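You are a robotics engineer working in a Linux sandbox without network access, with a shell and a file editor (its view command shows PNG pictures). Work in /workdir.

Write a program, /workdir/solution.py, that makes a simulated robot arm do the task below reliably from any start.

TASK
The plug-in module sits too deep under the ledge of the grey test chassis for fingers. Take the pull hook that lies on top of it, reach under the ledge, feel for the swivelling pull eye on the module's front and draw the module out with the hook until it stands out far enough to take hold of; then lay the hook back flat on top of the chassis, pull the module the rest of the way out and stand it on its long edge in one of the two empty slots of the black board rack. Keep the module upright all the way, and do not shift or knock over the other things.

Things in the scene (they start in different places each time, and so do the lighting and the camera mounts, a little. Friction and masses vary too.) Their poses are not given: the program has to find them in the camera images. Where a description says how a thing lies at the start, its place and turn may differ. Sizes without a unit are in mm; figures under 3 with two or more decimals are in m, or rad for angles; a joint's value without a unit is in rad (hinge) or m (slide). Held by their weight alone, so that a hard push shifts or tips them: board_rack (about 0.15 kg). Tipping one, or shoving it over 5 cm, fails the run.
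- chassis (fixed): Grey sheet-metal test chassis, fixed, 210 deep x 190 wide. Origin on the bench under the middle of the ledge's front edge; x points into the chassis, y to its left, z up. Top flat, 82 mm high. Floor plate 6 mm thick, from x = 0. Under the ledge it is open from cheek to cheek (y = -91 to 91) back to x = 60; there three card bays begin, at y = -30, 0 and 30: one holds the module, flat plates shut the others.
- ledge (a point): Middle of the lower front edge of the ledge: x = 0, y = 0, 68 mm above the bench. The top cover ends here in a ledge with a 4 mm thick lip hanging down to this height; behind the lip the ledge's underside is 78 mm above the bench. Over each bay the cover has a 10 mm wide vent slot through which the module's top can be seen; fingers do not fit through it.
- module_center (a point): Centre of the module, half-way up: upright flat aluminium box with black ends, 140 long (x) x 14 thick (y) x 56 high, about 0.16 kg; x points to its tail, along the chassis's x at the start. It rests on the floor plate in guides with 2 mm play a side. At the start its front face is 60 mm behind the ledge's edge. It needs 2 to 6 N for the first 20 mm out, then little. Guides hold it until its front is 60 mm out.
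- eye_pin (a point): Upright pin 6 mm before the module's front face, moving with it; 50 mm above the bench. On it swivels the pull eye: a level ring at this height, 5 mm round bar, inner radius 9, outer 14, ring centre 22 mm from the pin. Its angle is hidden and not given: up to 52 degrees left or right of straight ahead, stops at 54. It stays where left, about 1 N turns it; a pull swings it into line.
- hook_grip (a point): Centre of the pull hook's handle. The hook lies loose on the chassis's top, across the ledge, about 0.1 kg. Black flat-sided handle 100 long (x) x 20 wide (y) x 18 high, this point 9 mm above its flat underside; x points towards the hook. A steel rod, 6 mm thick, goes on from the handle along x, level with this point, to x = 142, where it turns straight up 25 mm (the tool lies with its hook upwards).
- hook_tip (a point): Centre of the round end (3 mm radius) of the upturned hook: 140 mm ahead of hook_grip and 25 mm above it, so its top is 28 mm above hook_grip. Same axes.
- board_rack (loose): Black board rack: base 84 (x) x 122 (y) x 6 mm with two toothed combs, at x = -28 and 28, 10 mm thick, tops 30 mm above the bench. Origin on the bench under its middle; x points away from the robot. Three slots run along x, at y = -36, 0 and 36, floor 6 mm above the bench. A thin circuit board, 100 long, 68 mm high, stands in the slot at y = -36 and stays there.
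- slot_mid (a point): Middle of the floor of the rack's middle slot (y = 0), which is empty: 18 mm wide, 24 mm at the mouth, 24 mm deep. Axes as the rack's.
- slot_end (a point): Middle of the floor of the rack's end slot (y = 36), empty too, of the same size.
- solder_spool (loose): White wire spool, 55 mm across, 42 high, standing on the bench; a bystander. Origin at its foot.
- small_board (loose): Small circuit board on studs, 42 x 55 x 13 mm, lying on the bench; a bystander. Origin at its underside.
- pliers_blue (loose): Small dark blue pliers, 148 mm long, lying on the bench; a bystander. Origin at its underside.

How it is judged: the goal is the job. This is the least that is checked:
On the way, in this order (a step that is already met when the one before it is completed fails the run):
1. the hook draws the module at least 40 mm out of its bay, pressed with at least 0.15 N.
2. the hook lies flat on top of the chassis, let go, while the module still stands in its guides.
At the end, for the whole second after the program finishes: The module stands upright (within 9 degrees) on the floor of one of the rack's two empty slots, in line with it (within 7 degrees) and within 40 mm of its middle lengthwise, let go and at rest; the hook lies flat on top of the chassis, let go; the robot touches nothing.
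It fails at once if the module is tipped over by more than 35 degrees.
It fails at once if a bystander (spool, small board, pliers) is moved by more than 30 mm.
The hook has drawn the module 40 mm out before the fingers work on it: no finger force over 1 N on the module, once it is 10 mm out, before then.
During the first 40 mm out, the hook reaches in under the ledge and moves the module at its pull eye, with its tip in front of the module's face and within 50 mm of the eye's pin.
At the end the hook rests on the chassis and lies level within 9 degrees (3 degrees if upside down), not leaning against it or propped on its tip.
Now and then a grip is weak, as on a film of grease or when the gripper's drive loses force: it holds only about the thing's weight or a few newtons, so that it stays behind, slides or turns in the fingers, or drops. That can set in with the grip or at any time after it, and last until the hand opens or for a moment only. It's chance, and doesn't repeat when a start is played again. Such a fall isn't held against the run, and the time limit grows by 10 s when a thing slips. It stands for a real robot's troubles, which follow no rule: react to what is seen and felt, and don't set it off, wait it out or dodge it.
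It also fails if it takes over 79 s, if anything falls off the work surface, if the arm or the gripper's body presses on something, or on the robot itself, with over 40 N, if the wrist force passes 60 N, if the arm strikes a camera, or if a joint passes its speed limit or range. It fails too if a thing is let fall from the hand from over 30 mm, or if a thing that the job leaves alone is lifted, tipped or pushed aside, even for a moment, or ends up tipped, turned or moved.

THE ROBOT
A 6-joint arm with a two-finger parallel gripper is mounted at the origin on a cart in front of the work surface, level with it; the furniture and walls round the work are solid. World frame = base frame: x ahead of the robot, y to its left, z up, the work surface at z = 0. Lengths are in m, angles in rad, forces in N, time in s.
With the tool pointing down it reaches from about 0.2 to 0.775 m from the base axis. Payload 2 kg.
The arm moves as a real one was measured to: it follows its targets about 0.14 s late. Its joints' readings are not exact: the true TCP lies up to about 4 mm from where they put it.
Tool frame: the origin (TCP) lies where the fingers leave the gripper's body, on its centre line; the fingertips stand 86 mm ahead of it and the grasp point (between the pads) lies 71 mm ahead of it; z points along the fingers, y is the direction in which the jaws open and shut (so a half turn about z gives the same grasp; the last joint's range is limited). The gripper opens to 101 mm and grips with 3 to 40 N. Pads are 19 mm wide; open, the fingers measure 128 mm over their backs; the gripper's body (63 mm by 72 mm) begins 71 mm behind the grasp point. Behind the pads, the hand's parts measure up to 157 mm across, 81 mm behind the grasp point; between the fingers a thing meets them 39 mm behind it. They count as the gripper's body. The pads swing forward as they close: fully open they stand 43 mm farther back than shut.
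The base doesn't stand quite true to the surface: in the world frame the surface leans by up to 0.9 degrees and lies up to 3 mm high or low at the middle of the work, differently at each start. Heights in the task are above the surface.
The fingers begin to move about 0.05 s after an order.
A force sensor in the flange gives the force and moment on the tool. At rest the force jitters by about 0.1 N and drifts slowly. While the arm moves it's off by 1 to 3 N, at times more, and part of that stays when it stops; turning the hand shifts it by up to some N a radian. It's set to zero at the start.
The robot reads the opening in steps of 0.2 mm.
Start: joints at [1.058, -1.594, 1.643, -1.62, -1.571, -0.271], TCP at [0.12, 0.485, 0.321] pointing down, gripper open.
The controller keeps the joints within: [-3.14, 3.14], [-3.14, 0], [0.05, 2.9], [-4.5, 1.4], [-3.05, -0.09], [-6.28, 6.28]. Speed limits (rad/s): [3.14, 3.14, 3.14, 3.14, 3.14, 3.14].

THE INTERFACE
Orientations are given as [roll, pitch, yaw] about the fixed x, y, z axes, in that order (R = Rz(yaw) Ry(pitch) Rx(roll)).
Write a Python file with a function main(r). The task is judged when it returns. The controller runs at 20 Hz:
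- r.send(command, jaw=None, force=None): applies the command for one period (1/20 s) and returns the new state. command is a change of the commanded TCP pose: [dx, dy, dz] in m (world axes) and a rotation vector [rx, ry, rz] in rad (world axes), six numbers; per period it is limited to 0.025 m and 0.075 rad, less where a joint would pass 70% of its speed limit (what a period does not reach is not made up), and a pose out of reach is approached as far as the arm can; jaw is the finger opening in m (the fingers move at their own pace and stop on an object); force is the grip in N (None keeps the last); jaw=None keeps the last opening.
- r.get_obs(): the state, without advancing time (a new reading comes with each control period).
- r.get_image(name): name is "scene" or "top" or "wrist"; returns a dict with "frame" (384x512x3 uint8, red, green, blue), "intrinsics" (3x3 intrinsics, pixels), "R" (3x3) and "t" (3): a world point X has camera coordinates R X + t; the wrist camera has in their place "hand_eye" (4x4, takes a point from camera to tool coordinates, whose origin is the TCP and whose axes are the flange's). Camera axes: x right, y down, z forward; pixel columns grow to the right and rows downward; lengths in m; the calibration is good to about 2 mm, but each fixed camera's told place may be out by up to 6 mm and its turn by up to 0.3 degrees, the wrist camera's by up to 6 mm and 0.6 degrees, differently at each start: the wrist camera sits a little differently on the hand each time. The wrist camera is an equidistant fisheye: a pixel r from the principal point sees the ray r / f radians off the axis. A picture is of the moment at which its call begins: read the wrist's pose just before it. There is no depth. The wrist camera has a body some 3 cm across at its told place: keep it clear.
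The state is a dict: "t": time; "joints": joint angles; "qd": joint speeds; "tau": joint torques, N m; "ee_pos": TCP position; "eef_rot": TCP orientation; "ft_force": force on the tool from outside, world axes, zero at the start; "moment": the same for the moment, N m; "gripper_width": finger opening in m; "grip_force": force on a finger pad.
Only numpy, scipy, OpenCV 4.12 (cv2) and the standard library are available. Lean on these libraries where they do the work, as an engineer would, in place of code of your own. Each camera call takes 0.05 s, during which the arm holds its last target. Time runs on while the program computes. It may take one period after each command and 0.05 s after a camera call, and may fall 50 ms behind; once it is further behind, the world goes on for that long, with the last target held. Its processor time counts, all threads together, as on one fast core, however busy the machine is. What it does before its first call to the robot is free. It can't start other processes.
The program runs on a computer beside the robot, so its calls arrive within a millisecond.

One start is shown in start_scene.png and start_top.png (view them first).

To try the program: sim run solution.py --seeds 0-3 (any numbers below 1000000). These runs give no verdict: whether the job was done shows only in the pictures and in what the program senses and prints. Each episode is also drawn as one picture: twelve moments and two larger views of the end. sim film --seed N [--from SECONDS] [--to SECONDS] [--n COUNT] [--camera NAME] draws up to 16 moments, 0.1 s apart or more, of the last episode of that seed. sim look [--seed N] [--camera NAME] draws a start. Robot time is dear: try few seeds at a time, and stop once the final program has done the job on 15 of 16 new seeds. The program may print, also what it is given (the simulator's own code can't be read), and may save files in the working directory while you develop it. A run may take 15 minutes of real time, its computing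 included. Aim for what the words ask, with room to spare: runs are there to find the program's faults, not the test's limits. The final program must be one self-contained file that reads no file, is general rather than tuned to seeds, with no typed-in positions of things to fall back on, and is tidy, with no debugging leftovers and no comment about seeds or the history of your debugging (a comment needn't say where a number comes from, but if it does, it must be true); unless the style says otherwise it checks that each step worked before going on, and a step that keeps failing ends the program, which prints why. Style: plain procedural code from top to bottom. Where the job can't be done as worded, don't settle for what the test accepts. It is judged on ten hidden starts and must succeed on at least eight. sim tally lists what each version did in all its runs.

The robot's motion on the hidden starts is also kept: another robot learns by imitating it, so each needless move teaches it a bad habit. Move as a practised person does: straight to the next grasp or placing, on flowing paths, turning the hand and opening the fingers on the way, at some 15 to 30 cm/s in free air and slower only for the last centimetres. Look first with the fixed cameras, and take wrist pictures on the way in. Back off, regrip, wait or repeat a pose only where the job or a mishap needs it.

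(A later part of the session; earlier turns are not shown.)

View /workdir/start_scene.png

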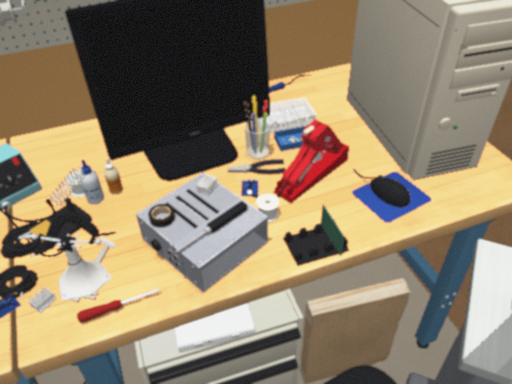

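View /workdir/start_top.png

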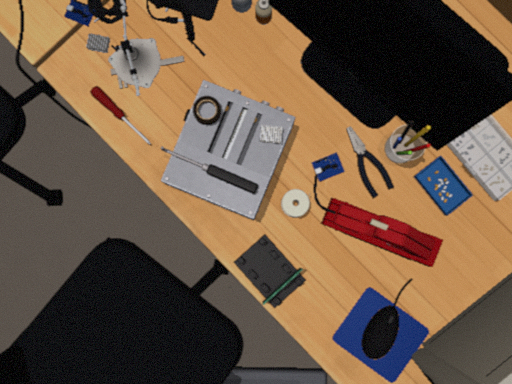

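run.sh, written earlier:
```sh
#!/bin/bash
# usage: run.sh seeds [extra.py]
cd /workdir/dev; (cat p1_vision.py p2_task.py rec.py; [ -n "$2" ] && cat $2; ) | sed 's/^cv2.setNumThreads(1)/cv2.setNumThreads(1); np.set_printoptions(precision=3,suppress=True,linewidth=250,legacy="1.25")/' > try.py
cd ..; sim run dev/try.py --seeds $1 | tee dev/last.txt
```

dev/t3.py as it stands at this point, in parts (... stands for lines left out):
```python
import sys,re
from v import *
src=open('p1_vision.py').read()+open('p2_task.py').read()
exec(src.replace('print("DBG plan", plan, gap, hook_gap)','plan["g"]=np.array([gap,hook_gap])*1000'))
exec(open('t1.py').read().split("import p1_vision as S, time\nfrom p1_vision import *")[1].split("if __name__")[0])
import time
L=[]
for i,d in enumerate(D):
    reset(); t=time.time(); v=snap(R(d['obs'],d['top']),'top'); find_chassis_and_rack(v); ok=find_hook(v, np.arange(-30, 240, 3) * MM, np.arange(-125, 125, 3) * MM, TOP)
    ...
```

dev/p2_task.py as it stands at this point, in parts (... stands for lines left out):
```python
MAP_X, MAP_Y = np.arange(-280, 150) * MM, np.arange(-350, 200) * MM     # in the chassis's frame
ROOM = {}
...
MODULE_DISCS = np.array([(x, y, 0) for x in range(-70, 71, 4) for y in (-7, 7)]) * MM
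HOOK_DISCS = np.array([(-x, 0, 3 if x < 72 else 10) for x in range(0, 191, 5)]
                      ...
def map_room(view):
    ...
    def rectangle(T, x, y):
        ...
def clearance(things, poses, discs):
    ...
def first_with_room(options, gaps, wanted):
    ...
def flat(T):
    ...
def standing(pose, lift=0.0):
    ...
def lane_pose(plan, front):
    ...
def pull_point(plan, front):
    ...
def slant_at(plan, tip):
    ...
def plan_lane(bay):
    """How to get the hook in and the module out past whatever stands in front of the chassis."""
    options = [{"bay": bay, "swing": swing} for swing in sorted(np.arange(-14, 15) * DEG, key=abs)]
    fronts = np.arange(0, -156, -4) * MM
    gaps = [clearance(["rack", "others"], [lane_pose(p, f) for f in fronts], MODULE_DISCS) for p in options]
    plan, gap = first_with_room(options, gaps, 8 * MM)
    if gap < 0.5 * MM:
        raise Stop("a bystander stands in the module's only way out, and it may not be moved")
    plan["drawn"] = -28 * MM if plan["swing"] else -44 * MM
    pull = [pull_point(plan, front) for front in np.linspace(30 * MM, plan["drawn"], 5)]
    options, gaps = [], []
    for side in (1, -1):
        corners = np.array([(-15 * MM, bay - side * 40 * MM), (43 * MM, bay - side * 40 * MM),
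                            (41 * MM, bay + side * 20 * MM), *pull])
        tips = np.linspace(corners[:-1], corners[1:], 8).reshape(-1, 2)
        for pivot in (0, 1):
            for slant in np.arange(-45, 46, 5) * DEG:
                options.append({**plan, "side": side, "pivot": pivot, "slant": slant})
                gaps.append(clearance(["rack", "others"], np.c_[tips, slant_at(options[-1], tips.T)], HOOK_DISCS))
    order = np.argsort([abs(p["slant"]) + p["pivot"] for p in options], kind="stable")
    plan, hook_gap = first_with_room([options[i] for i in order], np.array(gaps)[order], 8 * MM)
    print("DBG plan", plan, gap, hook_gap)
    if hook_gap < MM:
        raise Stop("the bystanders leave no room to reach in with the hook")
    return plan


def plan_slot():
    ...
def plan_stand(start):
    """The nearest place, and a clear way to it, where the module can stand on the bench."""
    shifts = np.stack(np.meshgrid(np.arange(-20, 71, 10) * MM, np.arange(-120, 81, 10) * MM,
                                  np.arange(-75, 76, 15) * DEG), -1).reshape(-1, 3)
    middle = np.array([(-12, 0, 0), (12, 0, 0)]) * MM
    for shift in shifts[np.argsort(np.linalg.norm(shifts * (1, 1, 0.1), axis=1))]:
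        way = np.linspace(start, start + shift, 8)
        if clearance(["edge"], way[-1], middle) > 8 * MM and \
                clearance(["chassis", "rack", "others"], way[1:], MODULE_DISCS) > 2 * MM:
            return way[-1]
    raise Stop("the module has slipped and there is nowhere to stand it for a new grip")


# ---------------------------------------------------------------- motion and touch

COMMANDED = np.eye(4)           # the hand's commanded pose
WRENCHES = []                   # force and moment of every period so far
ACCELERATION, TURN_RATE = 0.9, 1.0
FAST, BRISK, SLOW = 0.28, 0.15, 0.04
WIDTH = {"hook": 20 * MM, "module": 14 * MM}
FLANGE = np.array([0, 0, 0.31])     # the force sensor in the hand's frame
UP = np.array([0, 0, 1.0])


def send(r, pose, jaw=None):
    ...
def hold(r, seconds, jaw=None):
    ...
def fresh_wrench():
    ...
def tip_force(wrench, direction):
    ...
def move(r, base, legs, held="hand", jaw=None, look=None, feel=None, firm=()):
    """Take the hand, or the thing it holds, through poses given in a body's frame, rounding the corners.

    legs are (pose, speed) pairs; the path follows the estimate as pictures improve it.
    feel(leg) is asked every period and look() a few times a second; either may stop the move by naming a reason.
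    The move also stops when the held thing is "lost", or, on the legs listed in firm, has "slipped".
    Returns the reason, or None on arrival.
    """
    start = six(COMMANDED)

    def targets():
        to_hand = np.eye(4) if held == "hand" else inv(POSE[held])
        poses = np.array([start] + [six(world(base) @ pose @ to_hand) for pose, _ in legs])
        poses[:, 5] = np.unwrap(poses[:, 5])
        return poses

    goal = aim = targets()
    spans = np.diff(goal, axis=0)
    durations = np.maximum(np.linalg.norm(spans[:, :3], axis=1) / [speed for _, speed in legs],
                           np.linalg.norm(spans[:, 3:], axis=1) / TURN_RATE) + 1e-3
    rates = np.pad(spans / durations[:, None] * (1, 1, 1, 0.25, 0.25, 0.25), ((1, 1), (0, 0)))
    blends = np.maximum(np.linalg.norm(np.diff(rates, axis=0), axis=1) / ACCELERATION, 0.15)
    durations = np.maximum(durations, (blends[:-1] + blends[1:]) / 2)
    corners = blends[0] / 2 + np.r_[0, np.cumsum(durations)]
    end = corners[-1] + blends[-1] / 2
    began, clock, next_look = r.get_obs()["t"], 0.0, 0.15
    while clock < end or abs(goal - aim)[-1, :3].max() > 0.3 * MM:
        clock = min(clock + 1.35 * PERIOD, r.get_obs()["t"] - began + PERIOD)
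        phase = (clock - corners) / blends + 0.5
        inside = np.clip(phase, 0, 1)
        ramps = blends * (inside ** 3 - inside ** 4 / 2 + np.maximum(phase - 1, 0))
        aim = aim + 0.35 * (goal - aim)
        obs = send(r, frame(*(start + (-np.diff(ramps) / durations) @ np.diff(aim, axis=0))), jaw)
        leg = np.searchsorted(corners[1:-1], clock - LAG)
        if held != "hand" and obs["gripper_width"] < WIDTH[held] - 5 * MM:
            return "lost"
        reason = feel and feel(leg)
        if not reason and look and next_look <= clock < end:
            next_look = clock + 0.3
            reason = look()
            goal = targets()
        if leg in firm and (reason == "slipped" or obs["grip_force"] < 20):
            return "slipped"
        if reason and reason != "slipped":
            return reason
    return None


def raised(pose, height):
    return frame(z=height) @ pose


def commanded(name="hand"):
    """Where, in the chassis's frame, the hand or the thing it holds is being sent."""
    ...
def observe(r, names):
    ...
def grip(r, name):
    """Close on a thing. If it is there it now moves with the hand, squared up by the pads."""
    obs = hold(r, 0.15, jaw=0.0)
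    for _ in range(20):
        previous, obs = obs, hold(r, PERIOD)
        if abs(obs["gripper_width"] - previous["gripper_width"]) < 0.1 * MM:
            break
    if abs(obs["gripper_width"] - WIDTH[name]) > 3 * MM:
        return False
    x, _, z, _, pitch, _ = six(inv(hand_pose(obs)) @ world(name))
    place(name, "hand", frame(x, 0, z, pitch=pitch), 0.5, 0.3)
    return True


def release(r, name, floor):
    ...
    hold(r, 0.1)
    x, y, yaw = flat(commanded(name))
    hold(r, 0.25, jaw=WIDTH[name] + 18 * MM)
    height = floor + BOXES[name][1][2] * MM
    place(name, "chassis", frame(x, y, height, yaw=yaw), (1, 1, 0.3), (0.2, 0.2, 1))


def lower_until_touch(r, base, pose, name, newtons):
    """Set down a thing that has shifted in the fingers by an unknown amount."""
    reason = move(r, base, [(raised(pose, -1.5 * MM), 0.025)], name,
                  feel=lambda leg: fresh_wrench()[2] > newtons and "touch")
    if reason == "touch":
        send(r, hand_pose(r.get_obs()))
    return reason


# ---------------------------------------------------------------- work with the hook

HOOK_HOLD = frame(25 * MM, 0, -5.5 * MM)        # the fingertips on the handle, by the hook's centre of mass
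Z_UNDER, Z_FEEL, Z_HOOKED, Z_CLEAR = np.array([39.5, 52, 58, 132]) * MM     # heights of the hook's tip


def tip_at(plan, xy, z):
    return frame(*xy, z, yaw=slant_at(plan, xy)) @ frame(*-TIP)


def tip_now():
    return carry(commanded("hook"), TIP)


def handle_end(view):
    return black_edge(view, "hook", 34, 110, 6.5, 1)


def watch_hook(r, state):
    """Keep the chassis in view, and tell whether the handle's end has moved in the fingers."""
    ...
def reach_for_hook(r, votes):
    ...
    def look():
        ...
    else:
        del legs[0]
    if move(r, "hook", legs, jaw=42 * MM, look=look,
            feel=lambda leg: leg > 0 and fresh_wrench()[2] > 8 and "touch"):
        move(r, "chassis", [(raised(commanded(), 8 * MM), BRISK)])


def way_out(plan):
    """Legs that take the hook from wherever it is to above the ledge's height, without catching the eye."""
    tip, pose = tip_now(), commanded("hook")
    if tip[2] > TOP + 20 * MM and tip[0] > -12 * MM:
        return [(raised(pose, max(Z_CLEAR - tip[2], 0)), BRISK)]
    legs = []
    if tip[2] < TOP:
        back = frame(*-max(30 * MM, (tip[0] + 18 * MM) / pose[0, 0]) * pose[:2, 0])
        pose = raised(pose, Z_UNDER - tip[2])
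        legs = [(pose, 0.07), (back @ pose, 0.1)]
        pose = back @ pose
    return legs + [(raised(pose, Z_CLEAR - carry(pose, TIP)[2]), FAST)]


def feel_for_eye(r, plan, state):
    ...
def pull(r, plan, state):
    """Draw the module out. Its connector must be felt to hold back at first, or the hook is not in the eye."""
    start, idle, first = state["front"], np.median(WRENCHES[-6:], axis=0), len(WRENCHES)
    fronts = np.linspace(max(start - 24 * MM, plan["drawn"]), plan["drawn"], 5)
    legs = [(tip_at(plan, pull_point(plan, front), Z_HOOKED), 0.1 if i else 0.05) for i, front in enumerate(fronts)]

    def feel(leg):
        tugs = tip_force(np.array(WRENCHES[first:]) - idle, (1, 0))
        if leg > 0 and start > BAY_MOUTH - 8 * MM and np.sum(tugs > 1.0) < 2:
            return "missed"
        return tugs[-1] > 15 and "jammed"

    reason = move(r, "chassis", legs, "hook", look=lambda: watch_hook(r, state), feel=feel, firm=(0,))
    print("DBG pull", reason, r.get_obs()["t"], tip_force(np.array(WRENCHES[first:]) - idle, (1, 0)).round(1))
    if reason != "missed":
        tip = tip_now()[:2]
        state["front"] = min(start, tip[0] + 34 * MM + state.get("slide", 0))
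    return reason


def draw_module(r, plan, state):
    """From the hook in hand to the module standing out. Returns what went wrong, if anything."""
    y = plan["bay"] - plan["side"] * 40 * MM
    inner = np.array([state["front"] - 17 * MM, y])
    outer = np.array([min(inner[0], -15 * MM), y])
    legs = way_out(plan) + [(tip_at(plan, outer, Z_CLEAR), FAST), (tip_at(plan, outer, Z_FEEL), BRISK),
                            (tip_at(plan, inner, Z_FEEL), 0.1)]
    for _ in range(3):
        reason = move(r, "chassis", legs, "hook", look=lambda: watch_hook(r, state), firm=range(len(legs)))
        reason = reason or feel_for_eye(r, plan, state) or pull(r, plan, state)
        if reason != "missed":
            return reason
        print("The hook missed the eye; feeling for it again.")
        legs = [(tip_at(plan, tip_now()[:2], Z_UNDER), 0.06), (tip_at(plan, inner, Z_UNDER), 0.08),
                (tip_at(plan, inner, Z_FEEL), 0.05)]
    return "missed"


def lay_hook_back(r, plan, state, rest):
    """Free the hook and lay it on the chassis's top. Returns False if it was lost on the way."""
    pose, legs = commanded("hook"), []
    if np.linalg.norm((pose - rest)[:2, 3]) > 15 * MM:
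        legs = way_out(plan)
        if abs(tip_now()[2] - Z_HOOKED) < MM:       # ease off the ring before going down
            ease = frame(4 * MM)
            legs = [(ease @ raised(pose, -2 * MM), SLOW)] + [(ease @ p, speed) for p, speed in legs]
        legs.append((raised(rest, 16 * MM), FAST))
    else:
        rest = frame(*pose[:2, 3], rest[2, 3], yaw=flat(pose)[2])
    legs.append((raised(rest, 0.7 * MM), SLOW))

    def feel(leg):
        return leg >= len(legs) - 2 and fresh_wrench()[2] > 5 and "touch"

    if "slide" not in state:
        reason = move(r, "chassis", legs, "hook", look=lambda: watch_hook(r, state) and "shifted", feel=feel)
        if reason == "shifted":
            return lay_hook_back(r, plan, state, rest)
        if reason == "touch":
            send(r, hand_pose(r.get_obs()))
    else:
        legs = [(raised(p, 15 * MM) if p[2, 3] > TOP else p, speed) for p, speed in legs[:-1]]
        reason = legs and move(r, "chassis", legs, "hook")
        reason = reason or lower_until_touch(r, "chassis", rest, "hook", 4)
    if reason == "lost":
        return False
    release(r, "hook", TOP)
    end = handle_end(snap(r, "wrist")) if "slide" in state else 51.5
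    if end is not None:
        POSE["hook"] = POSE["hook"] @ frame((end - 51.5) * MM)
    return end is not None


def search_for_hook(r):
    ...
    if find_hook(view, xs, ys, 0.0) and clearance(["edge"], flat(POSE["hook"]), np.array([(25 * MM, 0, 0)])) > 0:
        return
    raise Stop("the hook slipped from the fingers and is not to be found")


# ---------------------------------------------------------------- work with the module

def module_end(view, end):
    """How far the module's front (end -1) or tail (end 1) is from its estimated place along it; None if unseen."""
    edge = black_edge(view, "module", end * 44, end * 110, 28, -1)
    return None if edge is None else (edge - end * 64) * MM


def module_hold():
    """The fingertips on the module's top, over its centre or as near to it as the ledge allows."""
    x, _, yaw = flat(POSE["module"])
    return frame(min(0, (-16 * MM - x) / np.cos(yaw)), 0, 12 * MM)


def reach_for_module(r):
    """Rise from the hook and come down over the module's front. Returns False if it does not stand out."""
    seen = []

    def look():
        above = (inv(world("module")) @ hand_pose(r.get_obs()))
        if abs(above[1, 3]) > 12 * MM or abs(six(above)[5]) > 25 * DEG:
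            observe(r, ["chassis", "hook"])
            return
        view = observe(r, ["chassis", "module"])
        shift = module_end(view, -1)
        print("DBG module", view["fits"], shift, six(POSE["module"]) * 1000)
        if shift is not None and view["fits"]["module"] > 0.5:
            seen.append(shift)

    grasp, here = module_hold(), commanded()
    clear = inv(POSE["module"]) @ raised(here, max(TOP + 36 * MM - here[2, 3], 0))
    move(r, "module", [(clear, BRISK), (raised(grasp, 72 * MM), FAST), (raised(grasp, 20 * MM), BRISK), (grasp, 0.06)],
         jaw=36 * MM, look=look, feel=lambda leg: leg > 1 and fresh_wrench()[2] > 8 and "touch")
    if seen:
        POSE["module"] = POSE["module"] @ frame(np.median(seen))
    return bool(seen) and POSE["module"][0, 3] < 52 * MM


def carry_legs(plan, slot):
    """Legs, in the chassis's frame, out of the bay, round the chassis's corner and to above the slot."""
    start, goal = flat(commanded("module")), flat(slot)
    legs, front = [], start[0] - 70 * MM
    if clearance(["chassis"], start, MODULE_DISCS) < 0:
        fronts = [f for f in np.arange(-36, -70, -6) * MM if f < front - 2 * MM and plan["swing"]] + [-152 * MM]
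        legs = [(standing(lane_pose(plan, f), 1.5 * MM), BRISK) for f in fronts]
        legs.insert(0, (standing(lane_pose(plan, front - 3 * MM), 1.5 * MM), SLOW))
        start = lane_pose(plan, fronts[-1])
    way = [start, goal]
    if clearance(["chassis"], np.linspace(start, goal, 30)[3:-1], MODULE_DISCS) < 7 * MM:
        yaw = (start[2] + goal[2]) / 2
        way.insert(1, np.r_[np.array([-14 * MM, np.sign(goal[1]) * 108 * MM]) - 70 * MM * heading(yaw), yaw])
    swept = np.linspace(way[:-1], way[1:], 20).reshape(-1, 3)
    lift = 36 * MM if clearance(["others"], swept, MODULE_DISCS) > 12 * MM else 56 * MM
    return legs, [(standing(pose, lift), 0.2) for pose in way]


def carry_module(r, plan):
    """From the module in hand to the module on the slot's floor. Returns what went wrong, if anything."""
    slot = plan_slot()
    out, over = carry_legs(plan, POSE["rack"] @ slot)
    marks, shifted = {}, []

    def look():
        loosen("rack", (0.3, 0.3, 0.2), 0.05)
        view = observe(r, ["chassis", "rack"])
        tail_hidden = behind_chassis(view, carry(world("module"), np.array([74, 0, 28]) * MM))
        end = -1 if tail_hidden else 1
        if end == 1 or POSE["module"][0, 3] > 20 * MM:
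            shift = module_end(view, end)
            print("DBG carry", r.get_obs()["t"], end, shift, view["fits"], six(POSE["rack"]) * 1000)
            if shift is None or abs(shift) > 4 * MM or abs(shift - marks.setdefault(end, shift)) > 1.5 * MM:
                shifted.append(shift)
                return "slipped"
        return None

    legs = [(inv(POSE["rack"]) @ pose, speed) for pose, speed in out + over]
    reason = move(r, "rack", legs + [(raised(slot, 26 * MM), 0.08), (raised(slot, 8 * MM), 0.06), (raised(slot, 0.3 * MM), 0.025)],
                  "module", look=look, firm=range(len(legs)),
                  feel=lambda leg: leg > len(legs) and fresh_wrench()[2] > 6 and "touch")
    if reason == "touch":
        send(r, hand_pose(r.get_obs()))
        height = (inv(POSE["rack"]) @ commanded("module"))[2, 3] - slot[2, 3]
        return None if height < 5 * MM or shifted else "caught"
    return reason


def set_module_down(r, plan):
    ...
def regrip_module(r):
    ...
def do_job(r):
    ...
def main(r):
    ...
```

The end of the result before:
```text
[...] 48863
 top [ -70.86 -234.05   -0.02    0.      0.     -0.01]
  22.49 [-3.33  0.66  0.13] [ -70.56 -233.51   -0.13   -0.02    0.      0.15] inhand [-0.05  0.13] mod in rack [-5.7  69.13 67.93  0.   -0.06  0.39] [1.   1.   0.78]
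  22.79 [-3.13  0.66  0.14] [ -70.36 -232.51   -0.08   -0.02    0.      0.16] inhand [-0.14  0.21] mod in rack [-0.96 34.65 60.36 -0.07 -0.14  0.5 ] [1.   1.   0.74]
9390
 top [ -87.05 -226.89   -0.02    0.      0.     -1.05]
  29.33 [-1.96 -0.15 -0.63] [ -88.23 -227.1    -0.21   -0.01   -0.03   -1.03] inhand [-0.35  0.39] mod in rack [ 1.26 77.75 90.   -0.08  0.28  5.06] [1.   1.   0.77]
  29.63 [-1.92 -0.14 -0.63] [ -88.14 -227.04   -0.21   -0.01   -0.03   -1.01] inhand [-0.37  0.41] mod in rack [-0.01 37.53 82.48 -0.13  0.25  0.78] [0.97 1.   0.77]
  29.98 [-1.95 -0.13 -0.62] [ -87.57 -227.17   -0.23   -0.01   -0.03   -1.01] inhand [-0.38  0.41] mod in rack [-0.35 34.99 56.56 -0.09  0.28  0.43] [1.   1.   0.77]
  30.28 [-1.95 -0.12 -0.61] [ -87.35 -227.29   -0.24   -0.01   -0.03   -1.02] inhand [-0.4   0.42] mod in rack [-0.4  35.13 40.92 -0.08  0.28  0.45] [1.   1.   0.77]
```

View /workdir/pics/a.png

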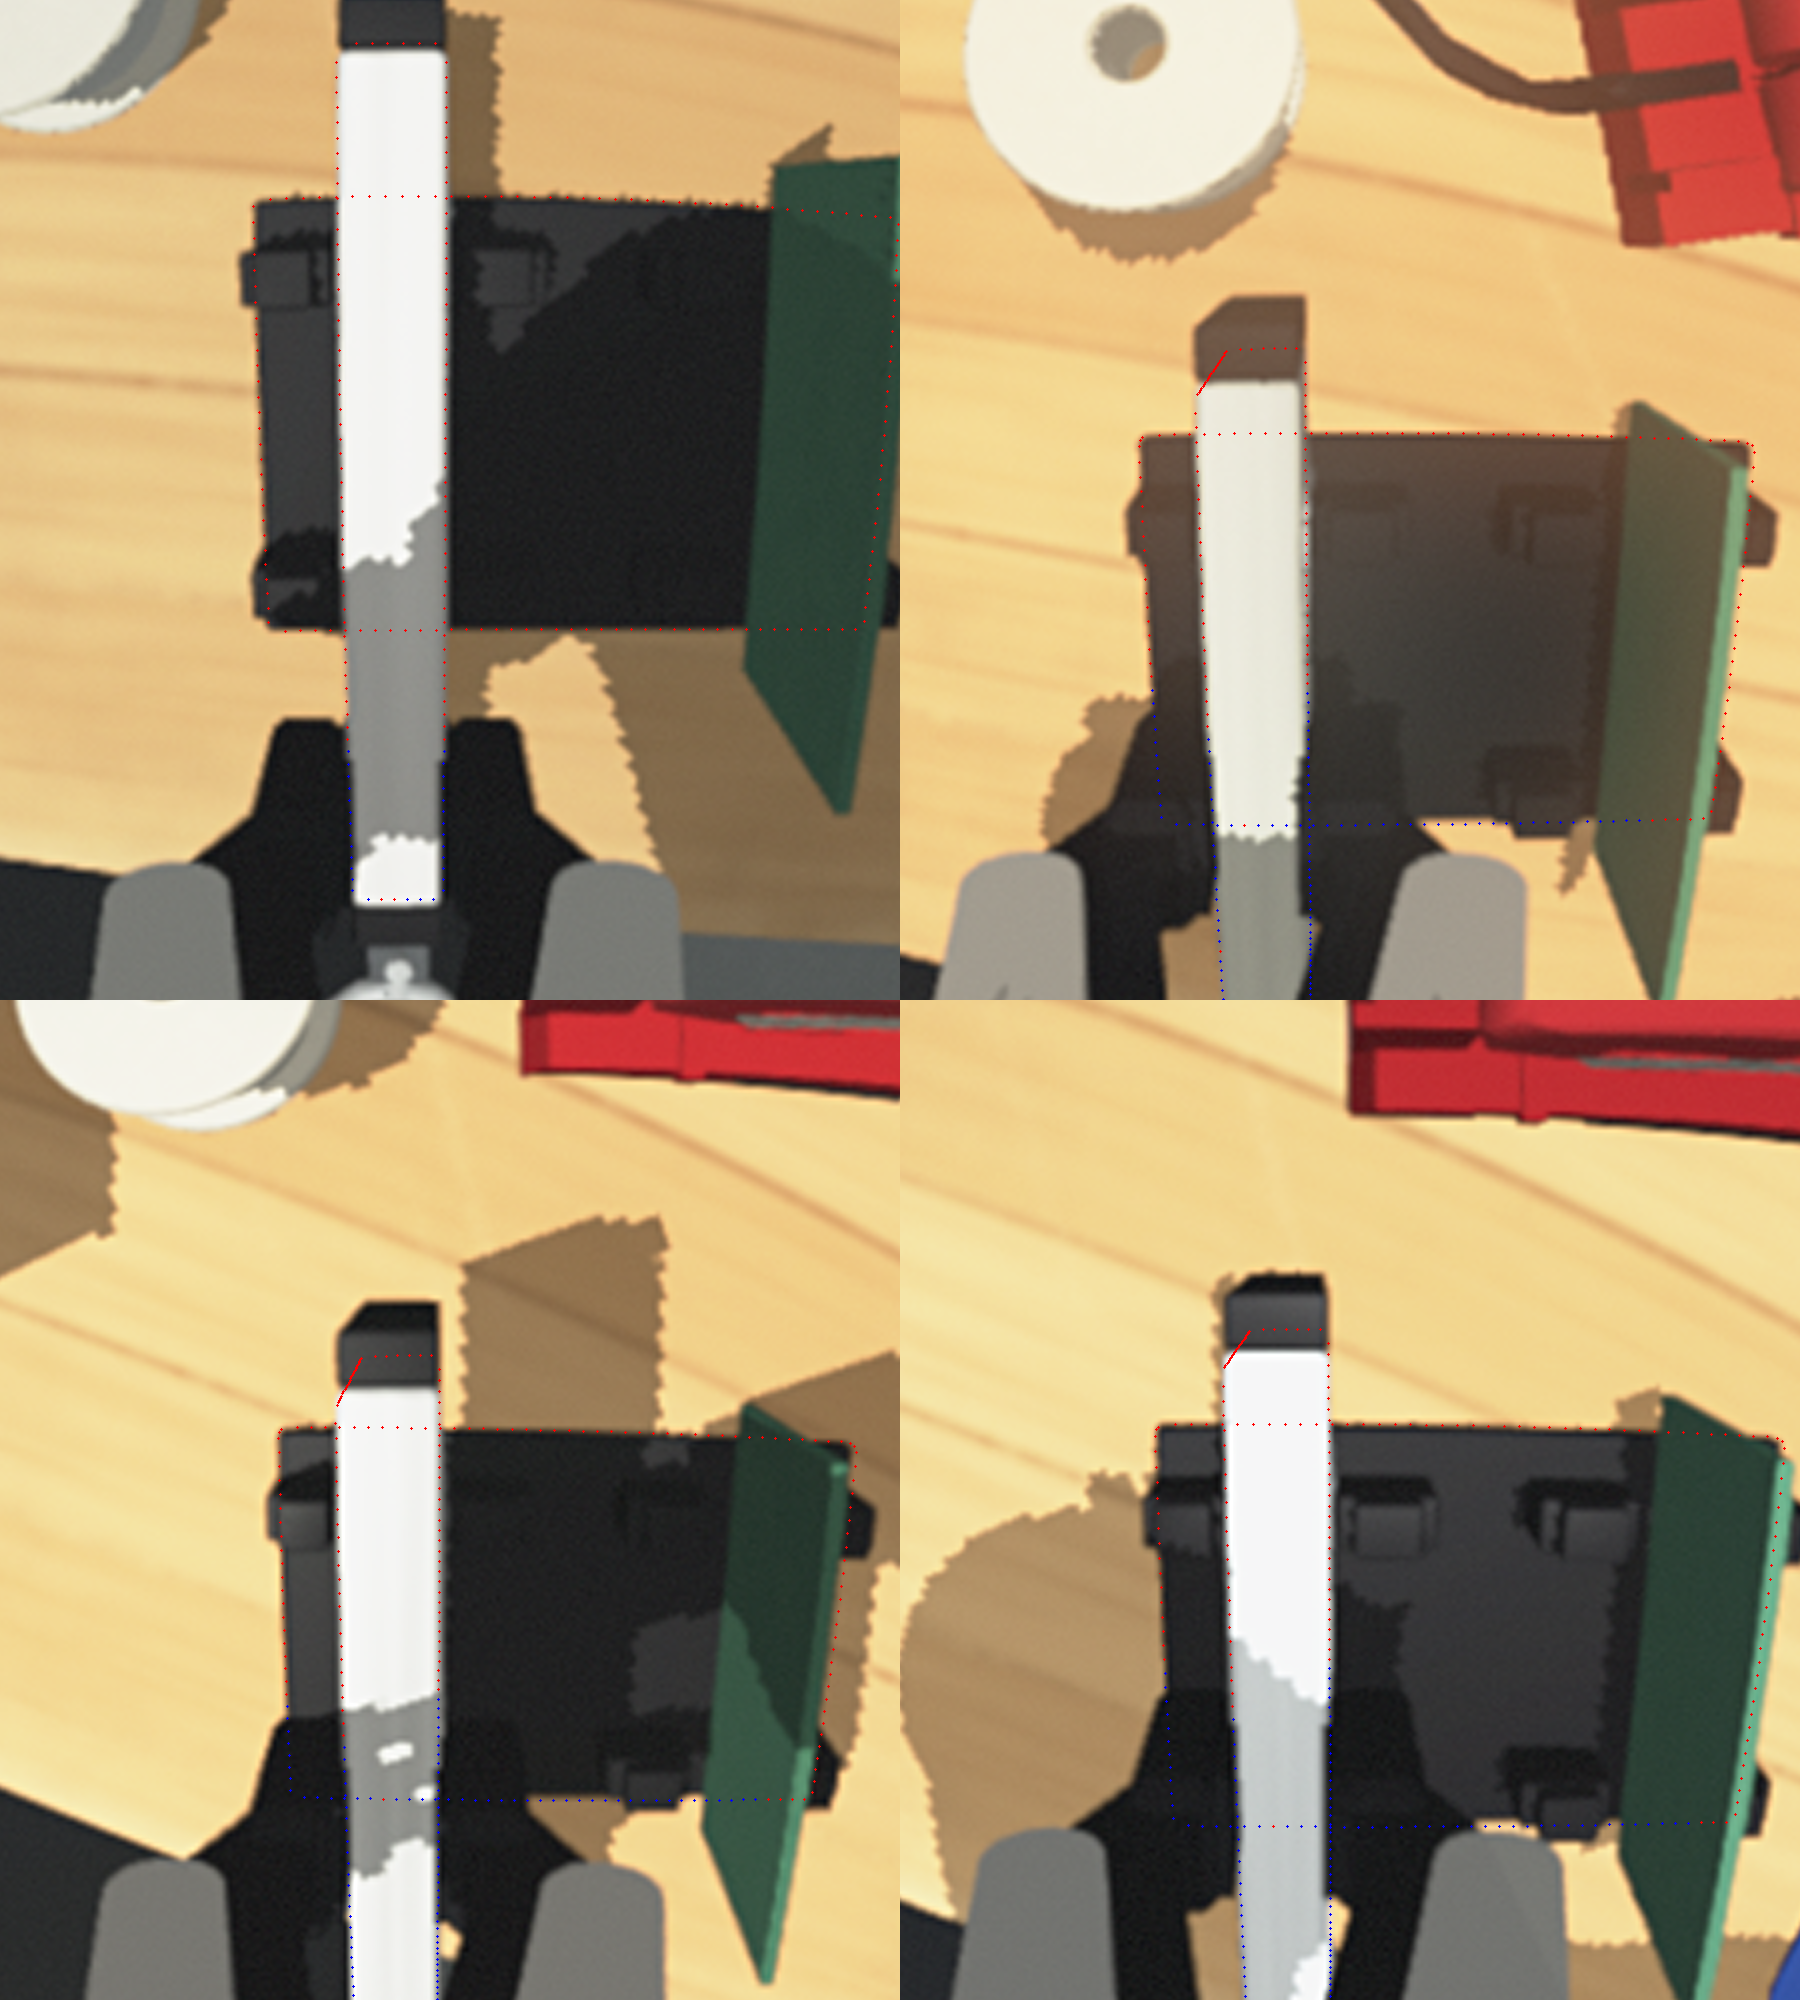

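```bash
cd /workdir/dev; python3 - <<'E'
s=open('p2_task.py').read()
def sub(a,b,new):
    global s
    i=s.index(a); j=s.index(b,i) if b else len(s); s=s[:i]+new+s[j:]
def rep(a,b):
    global s
    assert a in s,a
    s=s.replace(a,b)
rep('''    The move also stops when the held thing is "lost", or, on the legs listed in firm, has "slipped".''',
'''    It also stops when the held thing is "lost", or, on the legs listed in firm, the grip is felt to go "weak".''')
sub('''        reason = feel and feel(leg)''','''def raised''','''        if leg in firm and obs["grip_force"] < 20:
            return "weak"
        reason = feel and feel(leg)
        if not reason and look and next_look <= clock < end:
            next_look = clock + 0.3
            reason = look()
            goal = targets()
        if reason:
            return reason
    return None


''')
sub('def lower_until_touch','# ------','''def lower_until_touch(r, base, pose, name, newtons):
    """Set down a thing that may have shifted in the fingers."""
    legs = [(raised(pose, -1.5 * MM), CREEP)]
    if (inv(world(base) @ pose) @ COMMANDED @ POSE[name])[2, 3] > 6 * MM:
        legs.insert(0, (raised(pose, 4 * MM), 0.025))
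    reason = move(r, base, legs, name, feel=lambda leg: fresh_wrench()[2] > newtons and "touch")
    if reason == "touch":
        send(r, hand_pose(r.get_obs()))
        return None
    return reason


''')
rep("FAST, BRISK, SLOW = 0.28, 0.15, 0.04","FAST, BRISK, SLOW, CREEP = 0.28, 0.15, 0.04, 0.012      # m/s")
rep('''                options.append({**plan, "side": side, "pivot": pivot, "slant": slant})
                gaps.append(clearance(["rack", "others"], np.c_[tips, slant_at(options[-1], tips.T)], HOOK_DISCS))
''','''                options.append({**plan, "side": side, "pivot": pivot, "slant": slant})
                poses = np.c_[tips, slant_at(options[-1], tips.T)]
                backed = poses[-1] - np.r_[26 * MM * heading(poses[-1, 2]), 0]
                gaps.append(clearance(["rack", "others"], np.vstack([poses, backed]), HOOK_DISCS))
''')
rep('''    middle = np.array([(-12, 0, 0), (12, 0, 0)]) * MM
''','''    middle, things = np.array([(-12, 0, 0), (12, 0, 0)]) * MM, ["chassis", "rack", "others"]
    wanted = min(4 * MM, clearance(things, start, MODULE_DISCS) - 0.1 * MM)
''')
rep('''> 8 * MM and \\
                clearance(["chassis", "rack", "others"], way[1:], MODULE_DISCS) > 2 * MM:''','''> 8 * MM and clearance(things, way, MODULE_DISCS) > wanted:''')
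sub('def handle_end','def way_out','''def hook_slide(view):
    """How far ahead of its estimated place the black handle is seen to end; None if it is not seen."""
    end = black_edge(view, "hook", 34, 110, 6.5, 1)
    return None if end is None else (end - 51.5) * MM


def watch_hook(r, state):
    """Keep the chassis in view, and tell whether the handle has moved in the fingers."""
    slide = hook_slide(observe(r, ["chassis"]))
    first = state.setdefault("first slide", slide)
    if slide is None or first is None or abs(slide - first) > 1.5 * MM:
        print("DBG hook slipped", r.get_obs()["t"], slide, state)
        state["slide"] = slide or 0.0
        return "slipped"
    return None


def reach_for_hook(r):
    """Come down over the handle, refining the estimate. Returns what the vent slots showed on the way."""
    vents = []

    def look():
        offset = (inv(world("hook")) @ hand_pose(r.get_obs()))[:3, 3]
        distance = np.hypot(*offset[:2])
        if distance < 0.16 and offset[2] > 20 * MM:
            view = observe(r, ["chassis", "hook", "hand"] if distance < 0.06 else ["chassis", "hook"])
            vents.append(bay_brightness(view))

    here = inv(world("hook")) @ COMMANDED
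    offset = (inv(HOOK_HOLD) @ here)[:3, 3]
    legs = [(HOOK_HOLD, SLOW)]
    if abs(offset[1]) > 6 * MM or abs(offset[2]) > 20 * MM:
        legs = [(raised(HOOK_HOLD, 85 * MM), FAST), (raised(HOOK_HOLD, 15 * MM), BRISK)] + legs
        if offset[2] < 40 * MM:
            legs.insert(0, (raised(here, 60 * MM - offset[2]), BRISK))
    if move(r, "hook", legs, jaw=42 * MM, look=look,
            feel=lambda leg: leg == len(legs) - 1 and fresh_wrench()[2] > 8 and "touch"):
        send(r, raised(hand_pose(r.get_obs()), 4 * MM))
    return vents


''')
sub('''    print("DBG pull"''','def draw_module','''    print("DBG pull", reason, r.get_obs()["t"], tip_force(np.array(WRENCHES[first:]) - idle, (1, 0)).max())
    if reason != "missed":
        state["front"] = min(start, tip_now()[0] + 34 * MM + state.get("slide", 0))
    return reason


''')
sub('def lay_hook_back','# ------','''def lay_hook_back(r, state, rest):
    """Free the hook and lay it on the chassis's top. Returns False if it was lost on the way."""
    pose, legs = commanded("hook"), []
    if np.linalg.norm((pose - rest)[:2, 3]) < 15 * MM:
        rest = frame(*pose[:2, 3], rest[2, 3], yaw=flat(pose)[2])
    else:
        legs = way_out()
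        if abs(tip_now()[2] - Z_HOOKED) < MM:       # ease off the ring before going down
            ease = frame(4 * MM)
            legs = [(ease @ raised(pose, -2 * MM), SLOW)] + [(ease @ p, speed) for p, speed in legs]
        legs.append((raised(rest, 16 * MM), FAST))
    if "slide" in state:                            # it may hang askew: carry it higher and feel for the top
        legs = [(raised(p, 15 * MM) if p[2, 3] > TOP else p, speed) for p, speed in legs]
        reason = (legs and move(r, "chassis", legs, "hook")) or lower_until_touch(r, "chassis", rest, "hook", 4)
    else:
        legs.append((raised(rest, 0.7 * MM), SLOW))
        reason = move(r, "chassis", legs, "hook", look=lambda: watch_hook(r, state),
                      feel=lambda leg: leg == len(legs) - 1 and fresh_wrench()[2] > 5 and "touch")
        if reason == "slipped":
            return lay_hook_back(r, state, rest)
        if reason == "touch":
            send(r, hand_pose(r.get_obs()))
    if reason == "lost":
        return False
    release(r, "hook", TOP)
    slide = hook_slide(snap(r, "wrist"))
    print("DBG laid", reason, slide, r.get_obs()["t"])
    if slide is not None:
        POSE["hook"] = POSE["hook"] @ frame(slide)
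    return slide is not None and abs(slide) < 30 * MM


def search_for_hook(r):
    """Rise clear and look for the hook, on the chassis and then on the bench, round where it was last held."""
    x, y, yaw = flat(commanded())
    lookout = frame(x, y, 0.21, yaw=yaw) @ frame(-40 * MM)
    move(r, "chassis", [(frame(x, y, 0.16, yaw=yaw), BRISK), (lookout, BRISK)], jaw=42 * MM)
    view = observe(r, ["chassis"])
    xs, ys = (np.arange(-150, 151, 3) * MM + centre for centre in (x, y))
    if find_hook(view, xs, ys, TOP) and POSE["hook"][0, 3] > 0:
        return
    if find_hook(view, xs, ys, 0.0) and clearance(["edge"], flat(POSE["hook"]), np.array([(25 * MM, 0, 0)])) > 0:
        return
    raise Stop("the hook slipped from the fingers and is not to be found")


''')
rep("def way_out(plan):","def way_out():"); rep("legs = way_out(plan) +","legs = way_out() +")
sub('def module_end','def module_hold','''def module_end(view, end, start=44):
    """How far the module's front (end -1) or tail (end 1) is from its estimated place along it; None if unseen."""
    edge = black_edge(view, "module", end * start, end * 110, 28, -1)
    return None if edge is None else (edge - end * 62) * MM


def in_bay(pose):
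    """Whether the tail of the module at (x, y, yaw) is still over the floor plate."""
    tail = pose[:2] + 70 * MM * heading(pose[2])
    return tail[0] > 0 and abs(tail[1]) < 91 * MM


''')
sub('def reach_for_module','def carry_legs','''def reach_for_module(r):
    """Rise from the hook and come down over the module's front. Returns the x at which that is seen, or None."""
    fronts = []

    def look():
        above = six(inv(world("module")) @ hand_pose(r.get_obs()))
        if abs(above[1]) > 12 * MM or abs(above[5]) > 25 * DEG:
            observe(r, ["chassis"])
            return
        view = observe(r, ["chassis", "module"])
        shift = module_end(view, -1, (POSE["module"][0, 3] + 12 * MM) / MM)
        print("DBG module", view["fits"], shift, six(POSE["module"]) * 1000)
        if shift is not None and view["fits"]["module"] > 0.4:
            fronts.append(POSE["module"][0, 3] + shift - 70 * MM)

    grasp, here = module_hold(), commanded()
    clear = inv(POSE["module"]) @ raised(here, max(TOP + 36 * MM - here[2, 3], 0))
    legs = [(clear, BRISK), (raised(grasp, 72 * MM), FAST), (raised(grasp, 20 * MM), BRISK), (grasp, 0.06)]
    if move(r, "module", legs, jaw=36 * MM, look=look, feel=lambda leg: leg > 1 and fresh_wrench()[2] > 8 and "touch"):
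        send(r, raised(hand_pose(r.get_obs()), 4 * MM))
    if not fronts:
        return None
    POSE["module"] = POSE["module"] @ frame(np.median(fronts) + 70 * MM - POSE["module"][0, 3])
    return np.median(fronts)


''')
rep('''    if clearance(["chassis"], start, MODULE_DISCS) < 0:
        fronts''','''    if in_bay(start):
        fronts''')
rep("    return legs, [(standing(pose, lift), 0.2) for pose in way]","    return legs + [(standing(pose, lift), 0.2) for pose in way]")
sub('def carry_module',None,'''def watch_module(r, state):
    """Keep the rack in view, and tell whether the module has moved in the fingers."""
    loosen("rack", (0.6, 0.6, 0.1), 0.03)
    view = observe(r, ["chassis", "rack"] if "slipped" in state else ["chassis", "rack", "module"])
    end = -1 if behind_chassis(view, carry(world("module"), np.array([72, 0, 28]) * MM)) else 1
    if "slipped" in state or (end == -1 and POSE["module"][0, 3] < 20 * MM):
        return None
    shift = module_end(view, end)
    print("DBG carry", r.get_obs()["t"], end, shift, np.array(list(view["fits"].values())), six(inv(world("rack")) @ world("module")) * 1000)
    if shift is None or abs(shift) > 4 * MM or abs(shift - state.setdefault(end, shift)) > 1.5 * MM:
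        state["slipped"] = True
        return "slipped"
    return None


def seat_module(r, slot, state):
    """Lower the module to the slot's floor. If it catches on the step in the slot's mouth, try a little to either side."""
    for nudge in (0, 1.5 * MM, -1.5 * MM):
        target = slot @ frame(y=nudge)
        legs = [(raised(target, 13 * MM), 0.035), (raised(target, 5 * MM), 0.06), (raised(target, -3 * MM), CREEP)]
        if nudge:
            legs.insert(0, (raised(target, 24 * MM), SLOW))
        reason = "slipped" in state or move(
            r, "rack", legs, "module", look=lambda: watch_module(r, state),
            feel=lambda leg: fresh_wrench()[2] > (3 if leg == len(legs) - 1 else 6) and "touch")
        if "slipped" in state:
            return lower_until_touch(r, "rack", target, "module", 10)
        if reason != "touch":
            return reason
        send(r, hand_pose(r.get_obs()))
        print("DBG seat", r.get_obs()["t"], six(inv(POSE["rack"] @ slot) @ commanded("module")) * 1000)
        if (inv(POSE["rack"] @ slot) @ commanded("module"))[2, 3] < 8 * MM:
            return None
        print("The module caught in the slot's mouth; trying again.")
    raise Stop("the module does not go into the slot")


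def carry_module(r, plan):
    """From the module in hand to the module on the slot's floor. Returns what went wrong, if anything."""
    slot, state = plan_slot(), {}
    legs = [(inv(POSE["rack"]) @ pose, speed) for pose, speed in carry_legs(plan, POSE["rack"] @ slot)]
    legs.append((raised(slot, 29 * MM), 0.08))
    reason = move(r, "rack", legs, "module", look=lambda: watch_module(r, state), firm=range(len(legs)))
    if reason in ("weak", "slipped") and clearance(["rack"], flat(commanded("module")), MODULE_DISCS) < 0:
        state["slipped"] = True         # already over the rack, so the slot is the nearest place to set it down
        reason = move(r, "rack", [(raised(slot, 34 * MM), 0.06)], "module")
    return reason or seat_module(r, slot, state)


def set_module_down(r, plan):
    """After a slip, put the module where it stands by itself: back in its guides, or else on the bench."""
    pose = flat(commanded("module"))
    if in_bay(pose - (12 * MM, 0, 0)):
        fronts = np.r_[np.arange(pose[0] - 60 * MM, plan["drawn"], 10 * MM), max(pose[0] - 70 * MM, plan["drawn"])]
        return move(r, "chassis", [(standing(lane_pose(plan, f), 0.3 * MM), 0.08) for f in fronts], "module")
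    legs = []
    if in_bay(pose + (8 * MM, 0, 0)):
        pose = lane_pose(plan, -152 * MM)
        legs = [(standing(pose, 1.5 * MM), 0.08)]
    spot = standing(plan_stand(pose), -6 * MM)
    legs.append((raised(spot, min(commanded("module")[2, 3] - spot[2, 3], 20 * MM)), 0.1))
    return move(r, "chassis", legs, "module") or lower_until_touch(r, "chassis", spot, "module", 10)


def regrip_module(r):
    """Let go, see where the module stands and move the open fingers along it to the best hold."""
    inside = in_bay(flat(commanded("module")) if PARENT["module"] == "hand" else flat(POSE["module"]))
    if PARENT["module"] == "hand":
        release(r, "module", 6 * MM if inside else 0.0)
    view = observe(r, ["chassis"])
    shift = module_end(view, -1, (POSE["module"][0, 3] + 8 * MM) / MM) if inside else module_end(view, 1, 20)
    if shift is None:
        raise Stop("the module is no longer to be seen where it stood")
    POSE["module"] = POSE["module"] @ frame(shift)
    move(r, "module", [(module_hold(), 0.08)], jaw=32 * MM)


# ---------------------------------------------------------------- the job

def do_job(r):
    # Find everything with the top camera; the wrist camera refines it on the way in.
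    COMMANDED[:] = hand_pose(r.get_obs())
    top = snap(r, "top")
    find_chassis_and_rack(top)
    if not find_hook(top, np.arange(-30, 240, 3) * MM, np.arange(-125, 125, 3) * MM, TOP):
        raise Stop("the hook does not lie on the chassis")
    map_room(top)
    vents = [bay_brightness(top)] + reach_for_hook(r)
    plan = plan_lane(BAYS[np.argmax(np.sum(vents, axis=0))])
    rest, front = POSE["hook"].copy(), BAY_MOUTH

    # Draw the module out with the hook and lay the hook back.
    for _ in range(6):
        state, reason = {"front": front}, None
        if not grip(r, "hook"):
            reason = "lost"
        elif front > GRASPABLE:
            reason = draw_module(r, plan, state)
        if reason == "lost" or not lay_hook_back(r, state, rest):
            reason = "lost"
            search_for_hook(r)
        if reason == "missed":
            raise Stop("the hook does not find the pull eye")
        if state["front"] <= GRASPABLE and POSE["hook"][2, 3] > TOP:
            place("module", "chassis", standing(lane_pose(plan, state["front"])), (0.5, 2.5, 0.3), (0.3, 0.1, 2))
            seen = reach_for_module(r)
            if seen is not None and seen < GRASPABLE + 4 * MM:
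                break
            reason, state["front"] = "the module does not stand out", BAY_MOUTH if seen is None else seen
        print(f"Taking a new grip on the hook ({reason}).")
        front = state["front"]
        reach_for_hook(r)
    else:
        raise Stop("the hook keeps failing to draw the module out")

    # Pull the module the rest of the way out and stand it in the rack.
    for _ in range(5):
        if grip(r, "module"):
            reason = carry_module(r, plan)
            if not reason:
                break
            print(f"Taking a new grip on the module ({reason}).")
            if (reason == "lost" or set_module_down(r, plan)) and not in_bay(flat(commanded("module"))):
                raise Stop("the module fell from the fingers")
        else:
            hold(r, 0.3, jaw=36 * MM)
        regrip_module(r)
    else:
        raise Stop("the module keeps slipping")

    # Let go, rise clear and check the result.
    release(r, "module", 6 * MM)
    move(r, "chassis", [(raised(commanded(), 60 * MM), BRISK)])
    view = observe(r, ["rack", "module"])
    x, y, yaw = flat(inv(POSE["rack"]) @ POSE["module"])
    print("DBG end", view["fits"], x, y, yaw / DEG, module_end(view, 1), r.get_obs()["t"])
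    if view["fits"]["module"] < 0.5 or abs(y - 36 * MM) > 4 * MM:
        raise Stop("the module does not stand in the slot")
    print("The module stands in the rack's end slot and the hook lies on the chassis.")


def main(r):
    try:
        do_job(r)
    except Stop as reason:
        print("Stopped:", reason)
''')
rep("Z_UNDER, Z_FEEL,","GRASPABLE = -25 * MM                            # the module's front, out far enough for the fingers\nZ_UNDER, Z_FEEL,") if False else None
s=s.replace("HOOK_HOLD = frame(","GRASPABLE = -24 * MM                            # the module's front, out far enough for the fingers\nHOOK_HOLD = frame(",1)
rep('''    place(name, "hand", frame(x, 0, z, pitch=pitch), 0.5, 0.3)''','''    place(name, "hand", frame(x, 0, z, pitch=pitch), (0.05, 0.4, 0.05), (0.05, 0.05, 0.3))''')
open('p2_task.py','w').write(s)
E
time ./run.sh 2-5
```

```text
seed 2: ran (23.39 s, 0.09 s of it while the program computed)
  peaks (forces smoothed over 0.04 s; joint_speed as a share of its limit): {'wrist_N': 20.64, 'joint_speed': 0.41}
  printed:
    REC 48863
    DBG plan {'bay': -0.03, 'swing': 0.0, 'drawn': -0.044, 'side': 1, 'pivot': 0, 'slant': 0.0} 0.09350000321865082 0.058022352427244184
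    DBG touch 7.8917 [-0.013 -0.013] [-0.022 -0.   ]
    DBG pull None 10.6917 2.140180623953607
    DBG laid None -0.00043131585849580037 14.3417
    DBG module {'chassis': 0.8596491228070176, 'module': 0.8541666666666666} 0.0010703594444097036 [ 26.349 -27.634  33.922  -3.467  -0.064  -0.027]
    DBG module {'chassis': 0.8392857142857143, 'module': 0.8} 0.0012676317382540531 [ 26.628 -28.254  33.852  -3.725  -0.109  -9.833]
    DBG module {'chassis': 0.6981132075471698, 'module': 1.0} 0.0002531766473606467 [ 27.015 -28.56   33.74   -4.124  -0.211 -15.051]
    DBG carry 17.5417 -1 0.00033415865883406324 [0.698 1.    0.   ] [ 98.394 205.114  33.52   -3.84    0.331 -14.378]
    DBG carry 17.8417 -1 0.00011244182747451959 [0.816 1.    0.909] [ 81.329 203.748  34.911  -0.831   0.925  -3.285]
    DBG carry 18.1917 -1 3.122552801903567e-05 [0.914 1.    1.   ] [ 28.922 204.473  35.176  -0.167   0.617  -7.512]
    DBG carry 18.4917 1 0.000906008531490258 [0.957 1.    1.   ] [ -7.616 204.778  42.074  -0.597   1.513  -5.362]
    DBG carry 18.7917 1 0.0009228150898636401 [0.915 1.    1.   ] [-12.36  192.909  66.531  -0.156   0.531  -1.636]
    DBG carry 19.0917 1 0.0007277788024728409 [0.943 1.    1.   ] [-13.161 138.854  70.105  -0.325   0.943  -1.013]
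    DBG carry 19.4417 1 0.0006612877119278479 [1.   1.   0.99] [-4.89  68.823 69.89  -0.109  0.833 -1.288]
    DBG carry 19.9417 1 0.0006250013321543051 [1. 1. 1.] [-0.169 34.053 61.62   0.246  0.423 -0.563]
    DBG carry 20.2417 1 0.0004971556574232424 [1. 1. 1.] [-0.01  34.665 52.739  0.134  0.595 -0.514]
    DBG carry 20.5417 1 0.0004130287027554189 [1. 1. 1.] [ 0.039 35.761 41.134 -0.012  0.742 -0.44 ]
    DBG carry 20.8417 1 0.00042121390652296496 [1. 1. 1.] [-0.114 35.916 35.639 -0.048  0.636 -0.388]
    DBG seat 21.0417 [ 0.251  0.007 -0.2    0.014 -0.607 -0.144]
    DBG end {'rack': 1.0, 'module': 0.9850746268656716} 0.0006294492737985713 0.03567802805350773 -0.07237666868662875 0.00045984231210760383 22.0417
    The module stands in the rack's end slot and the hook lies on the chassis.
seed 3: ran (24.63 s, 0.13 s of it while the program computed)
  peaks (forces smoothed over 0.04 s; joint_speed as a share of its limit): {'wrist_N': 23.98, 'joint_speed': 0.42}
  printed:
    REC 37406
    DBG plan {'bay': 0.03, 'swing': 0.0, 'drawn': -0.044, 'side': 1, 'pivot': 0, 'slant': 0.0} 0.06950000673532486 0.05350000274181366
    DBG touch 8.1333 [-0.012 -0.015] [-0.022 -0.002]
    DBG pull None 10.9333 2.186488203280365
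    DBG laid None -0.00010115186654986274 14.7833
    DBG module {'chassis': 0.711864406779661, 'module': 0.8571428571428571} 0.002037199911364034 [ 26.281  31.501  33.954  -0.068  -0.014 -30.495]
    DBG module {'chassis': 0.7037037037037037, 'module': 0.8064516129032258} 0.0017323901684983482 [ 26.586  31.217  33.889   0.071  -0.038 -34.844]
    DBG module {'chassis': 0.6346153846153846, 'module': 0.9655172413793104} 0.001423007223014885 [ 26.934  31.098  33.798   0.204  -0.104 -36.081]
    DBG carry 18.3333 -1 0.0001505816309944592 [0.596 1.    0.   ] [ 45.698 312.193  33.611   0.436   0.116 295.537]
    DBG carry 18.6333 -1 0.0001764265379037937 [0.652 1.    0.947] [ 24.528 304.407  35.188  -0.338   0.652 321.304]
    DBG carry 18.9333 -1 0.00015685466678650074 [0.8   1.    0.928] [-17.995 290.83   35.757  -0.526   1.018 323.847]
    DBG carry 19.2833 1 -0.0006638116594049635 [0.889 1.    0.96 ] [-56.452 277.645  50.915  -1.032   2.13  321.514]
    DBG carry 19.5833 1 -0.0006519722770018888 [0.935 1.    0.97 ] [-54.292 260.022  86.674  -1.094   0.762 300.977]
    DBG carry 19.8833 1 -0.0005952631876674559 [0.935 1.    0.98 ] [-39.892 202.02   90.564  -1.646   1.606 224.107]
    DBG carry 20.1833 1 -0.00061239523767334 [0.939 1.    0.99 ] [-24.88  139.591  90.395  -1.213   1.304 141.196]
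    DBG carry 20.5333 1 -0.00039053125311055937 [1.   1.   0.98] [-7.324 67.466 89.788 -0.398  0.732 42.867]
    DBG carry 20.8333 1 -0.00036880815203393523 [1. 1. 1.] [-0.28  35.648 77.78  -0.143  0.416  1.202]
    DBG carry 21.2833 1 -0.00032276051435081856 [1. 1. 1.] [-0.086 35.44  61.807 -0.108  0.478 -0.377]
    DBG carry 21.5833 1 -0.00032362311614042485 [1.   1.   0.99] [-0.037 35.733 52.875 -0.106  0.589 -0.222]
    DBG carry 21.8833 1 -0.00034617008168667243 [1.   1.   0.99] [-0.209 35.952 40.992 -0.16   0.641  0.029]
    DBG carry 22.1833 1 -0.0003736405475326237 [1. 1. 1.] [-0.291 35.924 35.505 -0.151  0.536  0.081]
    DBG seat 22.2833 [ 0.585  0.143  1.29   0.387 -1.909  0.128]
    DBG end {'rack': 1.0, 'module': 0.9850746268656716} 0.000678262131460973 0.036094966963795855 0.05365152640146111 0.034003623459015475 23.2833
    The module stands in the rack's end slot and the hook lies on the chassis.
seed 4: ran (23.98 s, 0.13 s of it while the program computed)
  peaks (forces smoothed over 0.04 s; joint_speed as a share of its limit): {'wrist_N': 11.57, 'joint_speed': 0.42}
  printed:
    REC 41210
    DBG plan {'bay': 0.0, 'swing': 0.0, 'drawn': -0.044, 'side': 1, 'pivot': 0, 'slant': 0.0} 0.09950000792741776 0.08350000393390655
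    DBG touch 7.8833 [-0.012 -0.021] [-0.021 -0.008]
    DBG pull None 10.7333 2.297111714009103
    DBG laid None 0.00012161308952798323 14.5833
    DBG module {'chassis': 0.9298245614035088, 'module': 0.8125} 0.002041071017432415 [ 26.172   3.045  33.963  -0.383  -0.025 -46.146]
    DBG module {'chassis': 0.9259259259259259, 'module': 0.8775510204081632} 0.0016715227942087694 [ 26.386   2.612  33.906   1.392   0.016 -55.694]
    DBG module {'chassis': 0.8301886792452831, 'module': 0.8} 0.0013236732431172343 [ 26.752   2.634  33.809   1.451  -0.054 -54.923]
    DBG carry 18.0833 -1 0.0002400270448478068 [0.804 1.    0.   ] [ 42.614 248.508  33.759   1.613  -0.015 158.05 ]
    DBG carry 18.3833 -1 0.00019405416940189467 [0.896 1.    1.   ] [ 27.353 242.87   34.923  -0.143   0.849 203.662]
    DBG carry 18.6833 -1 0.00011892732845306853 [0.973 1.    1.   ] [-15.017 234.396  35.292  -0.54    0.931 207.62 ]
    DBG carry 19.0333 1 0.00047593806918746394 [0.935 1.    0.99 ] [-60.155 225.097  44.657  -1.88    2.533 208.595]
    DBG carry 19.3333 1 0.0004308800158919368 [0.935 1.    1.   ] [-63.057 213.802  83.139  -0.915   0.412 198.677]
    DBG carry 19.6333 1 0.0004301184188868064 [0.918 1.    1.   ] [-52.655 159.669  90.302  -1.094   0.692 142.48 ]
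    DBG carry 19.9333 1 0.0004282523045166542 [1. 1. 1.] [-36.576  98.665  90.311  -0.868   0.372  75.389]
    DBG carry 20.2833 1 0.00042288277981168676 [1.   1.   0.98] [-15.684  41.083  85.046  -0.081  -0.072   5.923]
    DBG carry 20.6833 1 0.0003068173031806296 [1.   1.   0.98] [-14.191  34.968  63.308  -0.258   0.772  -0.162]
    DBG carry 21.0333 1 0.0002936100707607068 [1.   1.   0.99] [-14.023  35.391  52.7    -0.187   0.516  -0.12 ]
    DBG carry 21.3333 1 0.000276618563653642 [1.   1.   0.99] [-13.998  35.87   41.001  -0.178   0.568  -0.24 ]
    DBG seat 21.6333 [-0.079 -0.021  1.583 -0.106  0.426 -0.053]
    DBG end {'rack': 1.0, 'module': 1.0} -0.013711741043492254 0.03620471720891602 -0.030065001635570274 0.000559439652962233 22.6333
    The module stands in the rack's end slot and the hook lies on the chassis.
seed 5: stopped at 12.78 s: the force at the wrist passed 60 N (12.78 s, 0.22 s of it while the program computed)
  peaks (forces smoothed over 0.04 s; joint_speed as a share of its limit): {'wrist_N': 63.62, 'joint_speed': 0.39}
  printed:
    REC 39297
    DBG plan {'bay': -0.03, 'swing': 0.0, 'drawn': -0.044, 'side': 1, 'pivot': 0, 'slant': 0.0} 0.1055000051856041 0.06950000536441803
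    DBG touch 8.1667 [-0.013 -0.006] [-0.02   0.009]
    DBG pull None 11.0167 2.661700224658455
seed 2 drawn, picture: /workdir/pics/film_54_2.png
seed 3 drawn, picture: /workdir/pics/film_54_3.png
seed 4 drawn, picture: /workdir/pics/film_54_4.png
seed 5 drawn, picture: /workdir/pics/film_54_5.png
4 run

real	2m8.634s
user	0m0.058s
sys	0m0.019s
```

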